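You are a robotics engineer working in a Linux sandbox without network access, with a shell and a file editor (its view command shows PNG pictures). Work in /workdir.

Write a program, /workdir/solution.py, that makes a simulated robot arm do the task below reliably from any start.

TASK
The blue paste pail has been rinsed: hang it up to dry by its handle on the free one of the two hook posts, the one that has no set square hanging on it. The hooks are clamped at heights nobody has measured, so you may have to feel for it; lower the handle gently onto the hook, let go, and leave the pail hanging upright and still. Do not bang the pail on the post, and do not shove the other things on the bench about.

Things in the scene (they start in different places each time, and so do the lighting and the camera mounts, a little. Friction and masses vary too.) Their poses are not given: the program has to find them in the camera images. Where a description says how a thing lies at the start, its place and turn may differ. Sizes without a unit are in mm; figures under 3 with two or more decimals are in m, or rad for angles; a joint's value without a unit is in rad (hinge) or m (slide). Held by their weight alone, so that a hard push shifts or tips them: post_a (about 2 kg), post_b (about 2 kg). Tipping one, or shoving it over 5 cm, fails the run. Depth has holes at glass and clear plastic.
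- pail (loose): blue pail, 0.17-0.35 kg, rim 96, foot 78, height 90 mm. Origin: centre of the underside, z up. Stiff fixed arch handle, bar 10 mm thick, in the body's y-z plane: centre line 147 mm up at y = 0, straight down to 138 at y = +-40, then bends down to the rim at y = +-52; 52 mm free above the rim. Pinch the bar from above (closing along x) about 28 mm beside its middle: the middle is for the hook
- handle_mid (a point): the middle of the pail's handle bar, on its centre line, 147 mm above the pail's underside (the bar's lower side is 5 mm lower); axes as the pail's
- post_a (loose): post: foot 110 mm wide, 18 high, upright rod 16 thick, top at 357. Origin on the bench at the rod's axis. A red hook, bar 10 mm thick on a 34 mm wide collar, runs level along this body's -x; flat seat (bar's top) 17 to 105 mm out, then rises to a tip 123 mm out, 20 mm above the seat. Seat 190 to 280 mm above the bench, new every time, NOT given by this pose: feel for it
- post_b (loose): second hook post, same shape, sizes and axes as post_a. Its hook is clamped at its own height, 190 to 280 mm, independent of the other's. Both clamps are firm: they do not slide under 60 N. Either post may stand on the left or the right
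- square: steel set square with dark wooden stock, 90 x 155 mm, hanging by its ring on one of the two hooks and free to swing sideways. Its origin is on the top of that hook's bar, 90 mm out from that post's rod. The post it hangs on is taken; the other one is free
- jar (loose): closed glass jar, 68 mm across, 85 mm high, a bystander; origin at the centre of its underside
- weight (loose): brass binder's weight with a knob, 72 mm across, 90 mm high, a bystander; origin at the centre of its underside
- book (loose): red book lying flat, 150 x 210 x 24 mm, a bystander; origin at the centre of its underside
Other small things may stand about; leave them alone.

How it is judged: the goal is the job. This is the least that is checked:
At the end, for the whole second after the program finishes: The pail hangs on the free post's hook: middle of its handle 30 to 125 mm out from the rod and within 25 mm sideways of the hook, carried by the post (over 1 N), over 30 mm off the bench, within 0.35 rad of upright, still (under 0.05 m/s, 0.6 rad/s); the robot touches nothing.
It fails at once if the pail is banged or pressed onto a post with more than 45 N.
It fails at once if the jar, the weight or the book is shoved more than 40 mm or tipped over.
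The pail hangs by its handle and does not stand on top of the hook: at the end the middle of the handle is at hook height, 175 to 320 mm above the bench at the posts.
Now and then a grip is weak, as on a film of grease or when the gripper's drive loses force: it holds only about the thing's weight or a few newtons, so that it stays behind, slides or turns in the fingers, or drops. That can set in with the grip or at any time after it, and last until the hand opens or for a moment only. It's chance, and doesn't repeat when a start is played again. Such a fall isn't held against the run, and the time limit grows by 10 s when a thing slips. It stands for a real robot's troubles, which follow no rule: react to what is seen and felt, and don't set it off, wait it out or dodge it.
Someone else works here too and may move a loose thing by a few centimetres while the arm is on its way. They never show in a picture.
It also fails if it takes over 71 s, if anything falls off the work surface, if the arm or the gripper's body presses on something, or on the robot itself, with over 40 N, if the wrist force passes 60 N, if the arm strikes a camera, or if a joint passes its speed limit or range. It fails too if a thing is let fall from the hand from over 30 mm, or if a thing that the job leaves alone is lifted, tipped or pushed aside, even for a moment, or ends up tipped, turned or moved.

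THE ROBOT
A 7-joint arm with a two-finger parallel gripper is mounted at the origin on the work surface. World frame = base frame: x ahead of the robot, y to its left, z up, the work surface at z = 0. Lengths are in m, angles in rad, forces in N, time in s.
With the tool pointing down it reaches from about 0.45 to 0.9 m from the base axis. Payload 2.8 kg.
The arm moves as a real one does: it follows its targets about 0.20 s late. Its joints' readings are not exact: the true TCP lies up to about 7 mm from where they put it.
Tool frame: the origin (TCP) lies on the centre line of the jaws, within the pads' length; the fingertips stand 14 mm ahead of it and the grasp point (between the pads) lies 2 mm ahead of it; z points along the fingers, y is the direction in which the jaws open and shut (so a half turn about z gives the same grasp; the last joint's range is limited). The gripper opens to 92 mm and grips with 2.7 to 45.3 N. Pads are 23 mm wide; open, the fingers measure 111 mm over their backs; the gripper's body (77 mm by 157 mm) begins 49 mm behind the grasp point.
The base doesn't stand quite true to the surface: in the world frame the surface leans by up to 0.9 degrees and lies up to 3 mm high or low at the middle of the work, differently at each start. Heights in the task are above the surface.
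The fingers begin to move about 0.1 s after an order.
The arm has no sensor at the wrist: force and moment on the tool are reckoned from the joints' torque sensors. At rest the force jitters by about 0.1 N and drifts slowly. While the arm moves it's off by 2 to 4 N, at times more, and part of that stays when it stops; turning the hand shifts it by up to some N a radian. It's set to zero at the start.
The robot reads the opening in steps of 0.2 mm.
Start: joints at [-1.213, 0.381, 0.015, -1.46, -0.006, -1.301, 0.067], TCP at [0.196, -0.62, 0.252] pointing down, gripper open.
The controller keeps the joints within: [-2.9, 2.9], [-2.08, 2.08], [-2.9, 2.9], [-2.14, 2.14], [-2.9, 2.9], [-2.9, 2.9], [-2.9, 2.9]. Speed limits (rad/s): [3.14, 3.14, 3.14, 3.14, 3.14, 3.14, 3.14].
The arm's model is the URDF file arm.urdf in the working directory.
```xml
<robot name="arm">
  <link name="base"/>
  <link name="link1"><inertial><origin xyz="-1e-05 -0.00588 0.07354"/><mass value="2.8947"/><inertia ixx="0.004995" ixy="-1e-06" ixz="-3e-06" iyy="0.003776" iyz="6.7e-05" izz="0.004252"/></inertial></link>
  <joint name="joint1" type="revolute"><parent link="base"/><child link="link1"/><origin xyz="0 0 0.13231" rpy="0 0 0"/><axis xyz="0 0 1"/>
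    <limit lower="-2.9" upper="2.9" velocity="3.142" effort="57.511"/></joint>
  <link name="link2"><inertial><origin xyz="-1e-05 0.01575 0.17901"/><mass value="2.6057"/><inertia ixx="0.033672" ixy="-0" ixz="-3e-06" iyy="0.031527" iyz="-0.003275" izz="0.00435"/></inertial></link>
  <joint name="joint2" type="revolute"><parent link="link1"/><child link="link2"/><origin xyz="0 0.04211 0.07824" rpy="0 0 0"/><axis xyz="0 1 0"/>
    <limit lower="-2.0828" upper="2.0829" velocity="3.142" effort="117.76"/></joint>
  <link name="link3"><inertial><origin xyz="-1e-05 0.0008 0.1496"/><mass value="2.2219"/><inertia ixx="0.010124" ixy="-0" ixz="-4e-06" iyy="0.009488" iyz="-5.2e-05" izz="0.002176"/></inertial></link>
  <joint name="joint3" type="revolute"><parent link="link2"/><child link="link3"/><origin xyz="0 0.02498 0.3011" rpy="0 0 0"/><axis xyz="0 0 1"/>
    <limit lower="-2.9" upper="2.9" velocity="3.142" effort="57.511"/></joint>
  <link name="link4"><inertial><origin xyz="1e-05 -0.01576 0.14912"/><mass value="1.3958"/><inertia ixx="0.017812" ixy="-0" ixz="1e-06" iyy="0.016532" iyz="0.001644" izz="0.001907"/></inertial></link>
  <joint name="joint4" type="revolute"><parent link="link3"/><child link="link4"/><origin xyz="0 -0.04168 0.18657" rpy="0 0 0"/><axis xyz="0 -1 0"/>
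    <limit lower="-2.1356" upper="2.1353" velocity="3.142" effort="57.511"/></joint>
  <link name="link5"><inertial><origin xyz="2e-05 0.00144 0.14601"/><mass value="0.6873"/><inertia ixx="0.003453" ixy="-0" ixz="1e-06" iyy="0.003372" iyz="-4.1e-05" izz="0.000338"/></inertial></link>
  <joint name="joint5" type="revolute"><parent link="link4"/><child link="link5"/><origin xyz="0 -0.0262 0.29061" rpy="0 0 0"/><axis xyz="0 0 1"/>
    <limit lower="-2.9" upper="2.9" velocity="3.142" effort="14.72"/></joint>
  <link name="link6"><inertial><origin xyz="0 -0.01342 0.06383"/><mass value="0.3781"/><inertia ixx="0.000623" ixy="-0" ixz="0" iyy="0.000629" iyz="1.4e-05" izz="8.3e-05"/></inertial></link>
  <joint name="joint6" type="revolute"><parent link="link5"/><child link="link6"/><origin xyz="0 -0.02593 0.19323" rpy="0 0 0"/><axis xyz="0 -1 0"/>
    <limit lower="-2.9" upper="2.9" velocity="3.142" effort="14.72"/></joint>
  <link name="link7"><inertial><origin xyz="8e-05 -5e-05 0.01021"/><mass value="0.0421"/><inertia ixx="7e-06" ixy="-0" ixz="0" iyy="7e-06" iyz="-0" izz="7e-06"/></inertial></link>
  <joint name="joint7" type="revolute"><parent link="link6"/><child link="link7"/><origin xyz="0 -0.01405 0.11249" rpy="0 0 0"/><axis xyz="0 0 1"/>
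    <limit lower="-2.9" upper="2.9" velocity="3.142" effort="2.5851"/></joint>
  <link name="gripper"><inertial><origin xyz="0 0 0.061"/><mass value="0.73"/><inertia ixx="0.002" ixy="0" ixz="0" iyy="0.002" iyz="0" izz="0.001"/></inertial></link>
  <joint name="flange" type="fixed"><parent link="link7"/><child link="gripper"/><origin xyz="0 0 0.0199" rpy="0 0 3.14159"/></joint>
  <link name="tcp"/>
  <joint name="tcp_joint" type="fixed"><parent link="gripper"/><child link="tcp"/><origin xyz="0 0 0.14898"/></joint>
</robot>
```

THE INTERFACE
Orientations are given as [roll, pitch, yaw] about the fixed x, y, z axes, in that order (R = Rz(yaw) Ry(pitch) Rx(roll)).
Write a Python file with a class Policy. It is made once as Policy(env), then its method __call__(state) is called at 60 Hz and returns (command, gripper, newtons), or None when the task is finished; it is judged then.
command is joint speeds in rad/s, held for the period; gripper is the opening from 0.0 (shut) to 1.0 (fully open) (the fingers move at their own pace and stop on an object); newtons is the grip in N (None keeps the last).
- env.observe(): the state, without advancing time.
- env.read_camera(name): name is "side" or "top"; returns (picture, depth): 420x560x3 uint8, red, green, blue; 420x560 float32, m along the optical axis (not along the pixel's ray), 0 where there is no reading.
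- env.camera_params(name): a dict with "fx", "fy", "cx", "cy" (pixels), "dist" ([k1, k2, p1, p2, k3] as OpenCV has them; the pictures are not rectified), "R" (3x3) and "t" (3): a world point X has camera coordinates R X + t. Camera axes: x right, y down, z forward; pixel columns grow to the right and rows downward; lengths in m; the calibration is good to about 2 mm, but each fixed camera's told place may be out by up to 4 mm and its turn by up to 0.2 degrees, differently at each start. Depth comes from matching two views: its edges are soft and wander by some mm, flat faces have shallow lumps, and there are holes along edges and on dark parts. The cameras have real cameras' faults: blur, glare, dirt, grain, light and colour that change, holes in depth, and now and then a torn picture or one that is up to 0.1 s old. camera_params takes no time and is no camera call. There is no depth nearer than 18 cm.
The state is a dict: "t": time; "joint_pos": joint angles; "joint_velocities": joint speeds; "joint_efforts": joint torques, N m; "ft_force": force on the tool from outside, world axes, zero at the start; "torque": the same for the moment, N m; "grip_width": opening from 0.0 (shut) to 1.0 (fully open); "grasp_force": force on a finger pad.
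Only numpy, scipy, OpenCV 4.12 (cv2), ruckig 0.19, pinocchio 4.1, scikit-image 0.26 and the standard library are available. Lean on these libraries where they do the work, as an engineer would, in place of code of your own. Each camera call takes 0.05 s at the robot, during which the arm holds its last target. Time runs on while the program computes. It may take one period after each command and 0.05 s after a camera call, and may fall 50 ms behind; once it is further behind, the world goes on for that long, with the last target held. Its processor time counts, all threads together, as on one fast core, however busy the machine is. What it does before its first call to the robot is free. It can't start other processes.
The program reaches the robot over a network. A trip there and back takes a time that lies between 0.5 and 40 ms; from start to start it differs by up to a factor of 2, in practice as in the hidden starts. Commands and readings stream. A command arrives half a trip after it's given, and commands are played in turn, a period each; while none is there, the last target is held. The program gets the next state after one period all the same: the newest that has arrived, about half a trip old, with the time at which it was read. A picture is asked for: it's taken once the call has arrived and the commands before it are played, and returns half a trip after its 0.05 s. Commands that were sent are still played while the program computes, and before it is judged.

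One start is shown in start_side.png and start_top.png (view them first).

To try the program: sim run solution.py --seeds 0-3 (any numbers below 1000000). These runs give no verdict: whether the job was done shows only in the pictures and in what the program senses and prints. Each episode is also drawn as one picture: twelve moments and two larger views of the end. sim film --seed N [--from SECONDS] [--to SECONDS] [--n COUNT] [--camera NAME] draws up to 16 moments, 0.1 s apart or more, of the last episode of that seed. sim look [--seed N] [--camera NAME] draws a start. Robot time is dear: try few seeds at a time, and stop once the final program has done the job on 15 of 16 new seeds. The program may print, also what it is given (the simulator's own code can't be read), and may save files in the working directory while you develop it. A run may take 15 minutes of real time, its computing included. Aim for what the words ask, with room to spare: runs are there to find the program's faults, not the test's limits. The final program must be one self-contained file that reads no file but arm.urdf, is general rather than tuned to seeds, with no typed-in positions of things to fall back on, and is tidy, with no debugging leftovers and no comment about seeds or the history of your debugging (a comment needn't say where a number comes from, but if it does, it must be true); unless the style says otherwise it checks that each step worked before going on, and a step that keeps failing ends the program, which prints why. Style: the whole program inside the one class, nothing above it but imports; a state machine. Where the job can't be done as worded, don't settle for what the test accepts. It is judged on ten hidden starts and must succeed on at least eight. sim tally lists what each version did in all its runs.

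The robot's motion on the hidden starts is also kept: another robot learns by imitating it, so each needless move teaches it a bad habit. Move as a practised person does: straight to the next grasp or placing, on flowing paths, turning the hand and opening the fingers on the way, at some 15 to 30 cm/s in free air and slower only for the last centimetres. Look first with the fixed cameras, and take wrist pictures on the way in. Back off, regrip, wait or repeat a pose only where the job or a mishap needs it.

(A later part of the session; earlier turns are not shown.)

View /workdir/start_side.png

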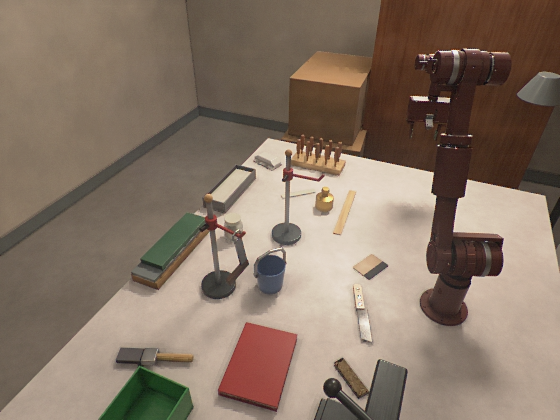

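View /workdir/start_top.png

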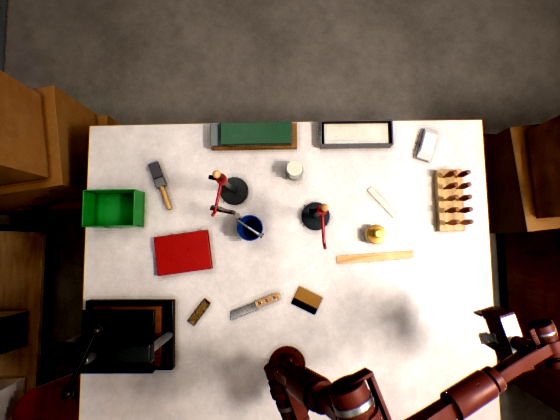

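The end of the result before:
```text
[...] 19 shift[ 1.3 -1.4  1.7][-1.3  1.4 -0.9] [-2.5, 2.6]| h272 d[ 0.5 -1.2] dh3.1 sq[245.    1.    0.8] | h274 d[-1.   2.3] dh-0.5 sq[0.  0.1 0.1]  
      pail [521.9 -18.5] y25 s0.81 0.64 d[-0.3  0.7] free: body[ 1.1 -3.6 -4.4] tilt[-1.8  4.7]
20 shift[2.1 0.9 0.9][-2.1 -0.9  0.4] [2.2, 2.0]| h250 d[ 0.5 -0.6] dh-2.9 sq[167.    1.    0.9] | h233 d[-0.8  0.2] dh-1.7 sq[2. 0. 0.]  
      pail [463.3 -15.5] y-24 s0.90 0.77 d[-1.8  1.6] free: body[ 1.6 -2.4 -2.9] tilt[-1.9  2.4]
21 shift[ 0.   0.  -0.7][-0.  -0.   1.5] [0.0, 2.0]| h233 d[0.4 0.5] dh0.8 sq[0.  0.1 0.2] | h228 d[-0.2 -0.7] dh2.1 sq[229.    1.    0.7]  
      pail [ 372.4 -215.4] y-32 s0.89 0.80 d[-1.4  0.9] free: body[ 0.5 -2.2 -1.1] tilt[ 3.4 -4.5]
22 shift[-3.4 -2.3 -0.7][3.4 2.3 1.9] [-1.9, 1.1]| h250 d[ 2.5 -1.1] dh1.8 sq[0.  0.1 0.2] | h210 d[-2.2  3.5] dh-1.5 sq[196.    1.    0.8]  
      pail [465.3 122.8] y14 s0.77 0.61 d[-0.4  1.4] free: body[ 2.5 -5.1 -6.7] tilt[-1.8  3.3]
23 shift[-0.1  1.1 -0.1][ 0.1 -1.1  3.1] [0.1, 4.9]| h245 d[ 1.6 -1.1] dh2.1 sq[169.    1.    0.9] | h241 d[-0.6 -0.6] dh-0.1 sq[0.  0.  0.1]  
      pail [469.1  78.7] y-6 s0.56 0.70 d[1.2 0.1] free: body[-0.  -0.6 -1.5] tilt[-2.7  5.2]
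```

```bash
cd /workdir; cat > t1.py <<'E'
exec(open('t0.py').read().split("tiles=")[0])
R={}
for i,f in enumerate(fs):
    d=pickle.load(open(f,'rb'));p=Policy(Env(d));p.state=d['state']
    V=[p.take(n) for n in ('top','side')];p.level_cameras(V)
    rods=p.find_rods(V,p.WORK,2)
    posts=[p.fit_post(V,p.find_hook(V,r,np.arange(-np.pi,np.pi,.05),np.arange(.18,.29,.004)))[0] for r in rods]
    posts=p.adjust_cameras(V,posts);pail,sup=p.find_pail(V,p.WORK)
    posts.sort(key=lambda q:-q.pose.translation[1])
    of=p.find_edges
    for v in V:
        got=[]
        def fe(*a):
            r=of(*a);got.append(r);return r
        p.find_edges=fe
        for q in posts:p.post_edges(v,q,.005)
        p.fit_pail([v],pail,(1e-6,)*5,reaches=(.005,));p.find_edges=of
        for n,(P,N,o,w) in zip([a+b for a in 'LR' for b in ('bar','ramp','collar','ball','foot')]+['pail'],got):
            C=v.camera.pose.rotation
            J=np.c_[N@C[:,0],N@-C[:,1],np.ones(len(N))]
            R.setdefault((v.camera.name,n),[]).append(p.robust_step(J,o,w,.0015,[.004]*3))
        if v.camera.name=='side':
            P,N,o,w=p.pail_wall(v,pail,.005);z=p.local(pail,P)[:,2]
            R.setdefault(('side','wall'),[]).append([np.median(o[z<.03]),np.median(o[(z>.03)&(z<.05)]),np.median(o[z>.05])])
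            P,N,o,w=got[-1];z=p.local(pail,P)[:,2]
            R.setdefault(('side','pail bottom/sides/rim'),[]).append([np.median(o[z<.001]),np.median(o[(z>.001)&(z<.089)]),np.median(o[z>.089])])
for k,v in R.items(): print(k,np.mean(v,0)*1e3,np.std(v,0)*1e3)
E
python t1.py
```

```text
('top', 'Lbar') [ 0.1 -0.   0.1] [0.3 0.1 0.5]
('top', 'Lramp') [-0.2  0.1 -0.1] [0.5 0.2 0.5]
('top', 'Lcollar') [-0.1 -0.1 -0.4] [0.3 0.3 0.6]
('top', 'Lball') [-0.  -0.2 -0.8] [0.8 1.1 0.7]
('top', 'Lfoot') [-0.   0.3 -0.5] [0.6 0.5 0.5]
('top', 'Rbar') [-0.1 -0.   0.2] [0.3 0.1 0.3]
('top', 'Rramp') [ 0.3  0.  -0.2] [0.6 0.2 0.6]
('top', 'Rcollar') [ 0.1 -0.1 -0.3] [0.3 0.3 0.6]
('top', 'Rball') [-0.4 -0.4 -1.1] [0.5 0.8 0.7]
('top', 'Rfoot') [-0.2 -0.1 -0.4] [0.6 0.4 0.5]
('top', 'pail') [-0.1 -0.1 -1. ] [0.8 0.7 0.4]
('side', 'Lbar') [-0.1 -0.1 -0.7] [0.1 0.2 0.2]
('side', 'Lramp') [-0.7  1.2 -0.6] [0.5 0.8 0.3]
('side', 'Lcollar') [ 0.6  0.1 -1. ] [0.6 0.1 0.4]
('side', 'Lball') [ 0.5 -0.9 -0.5] [0.8 1.7 0.8]
('side', 'Lfoot') [ 0.3 -0.5 -1.1] [0.5 0.9 0.4]
('side', 'Rbar') [-0.  -0.1 -0.5] [0.  0.1 0.2]
('side', 'Rramp') [-0.8  1.2 -0.5] [0.6 0.8 0.4]
('side', 'Rcollar') [ 0.4  0.  -1.1] [1.  0.  0.5]
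('side', 'Rball') [ 0.3  0.2 -0.8] [1.  1.1 0.7]
('side', 'Rfoot') [-0.3  0.6 -1.3] [0.7 1.2 0.3]
('side', 'pail') [ 0.  -0.7 -1.2] [0.6 1.1 0.2]
('side', 'wall') [-0.8 -1.  -0.6] [1.7 1.7 2. ]
('side', 'pail bottom/sides/rim') [-0.7 -1.2 -1.6] [0.8 0.4 0.8]
```

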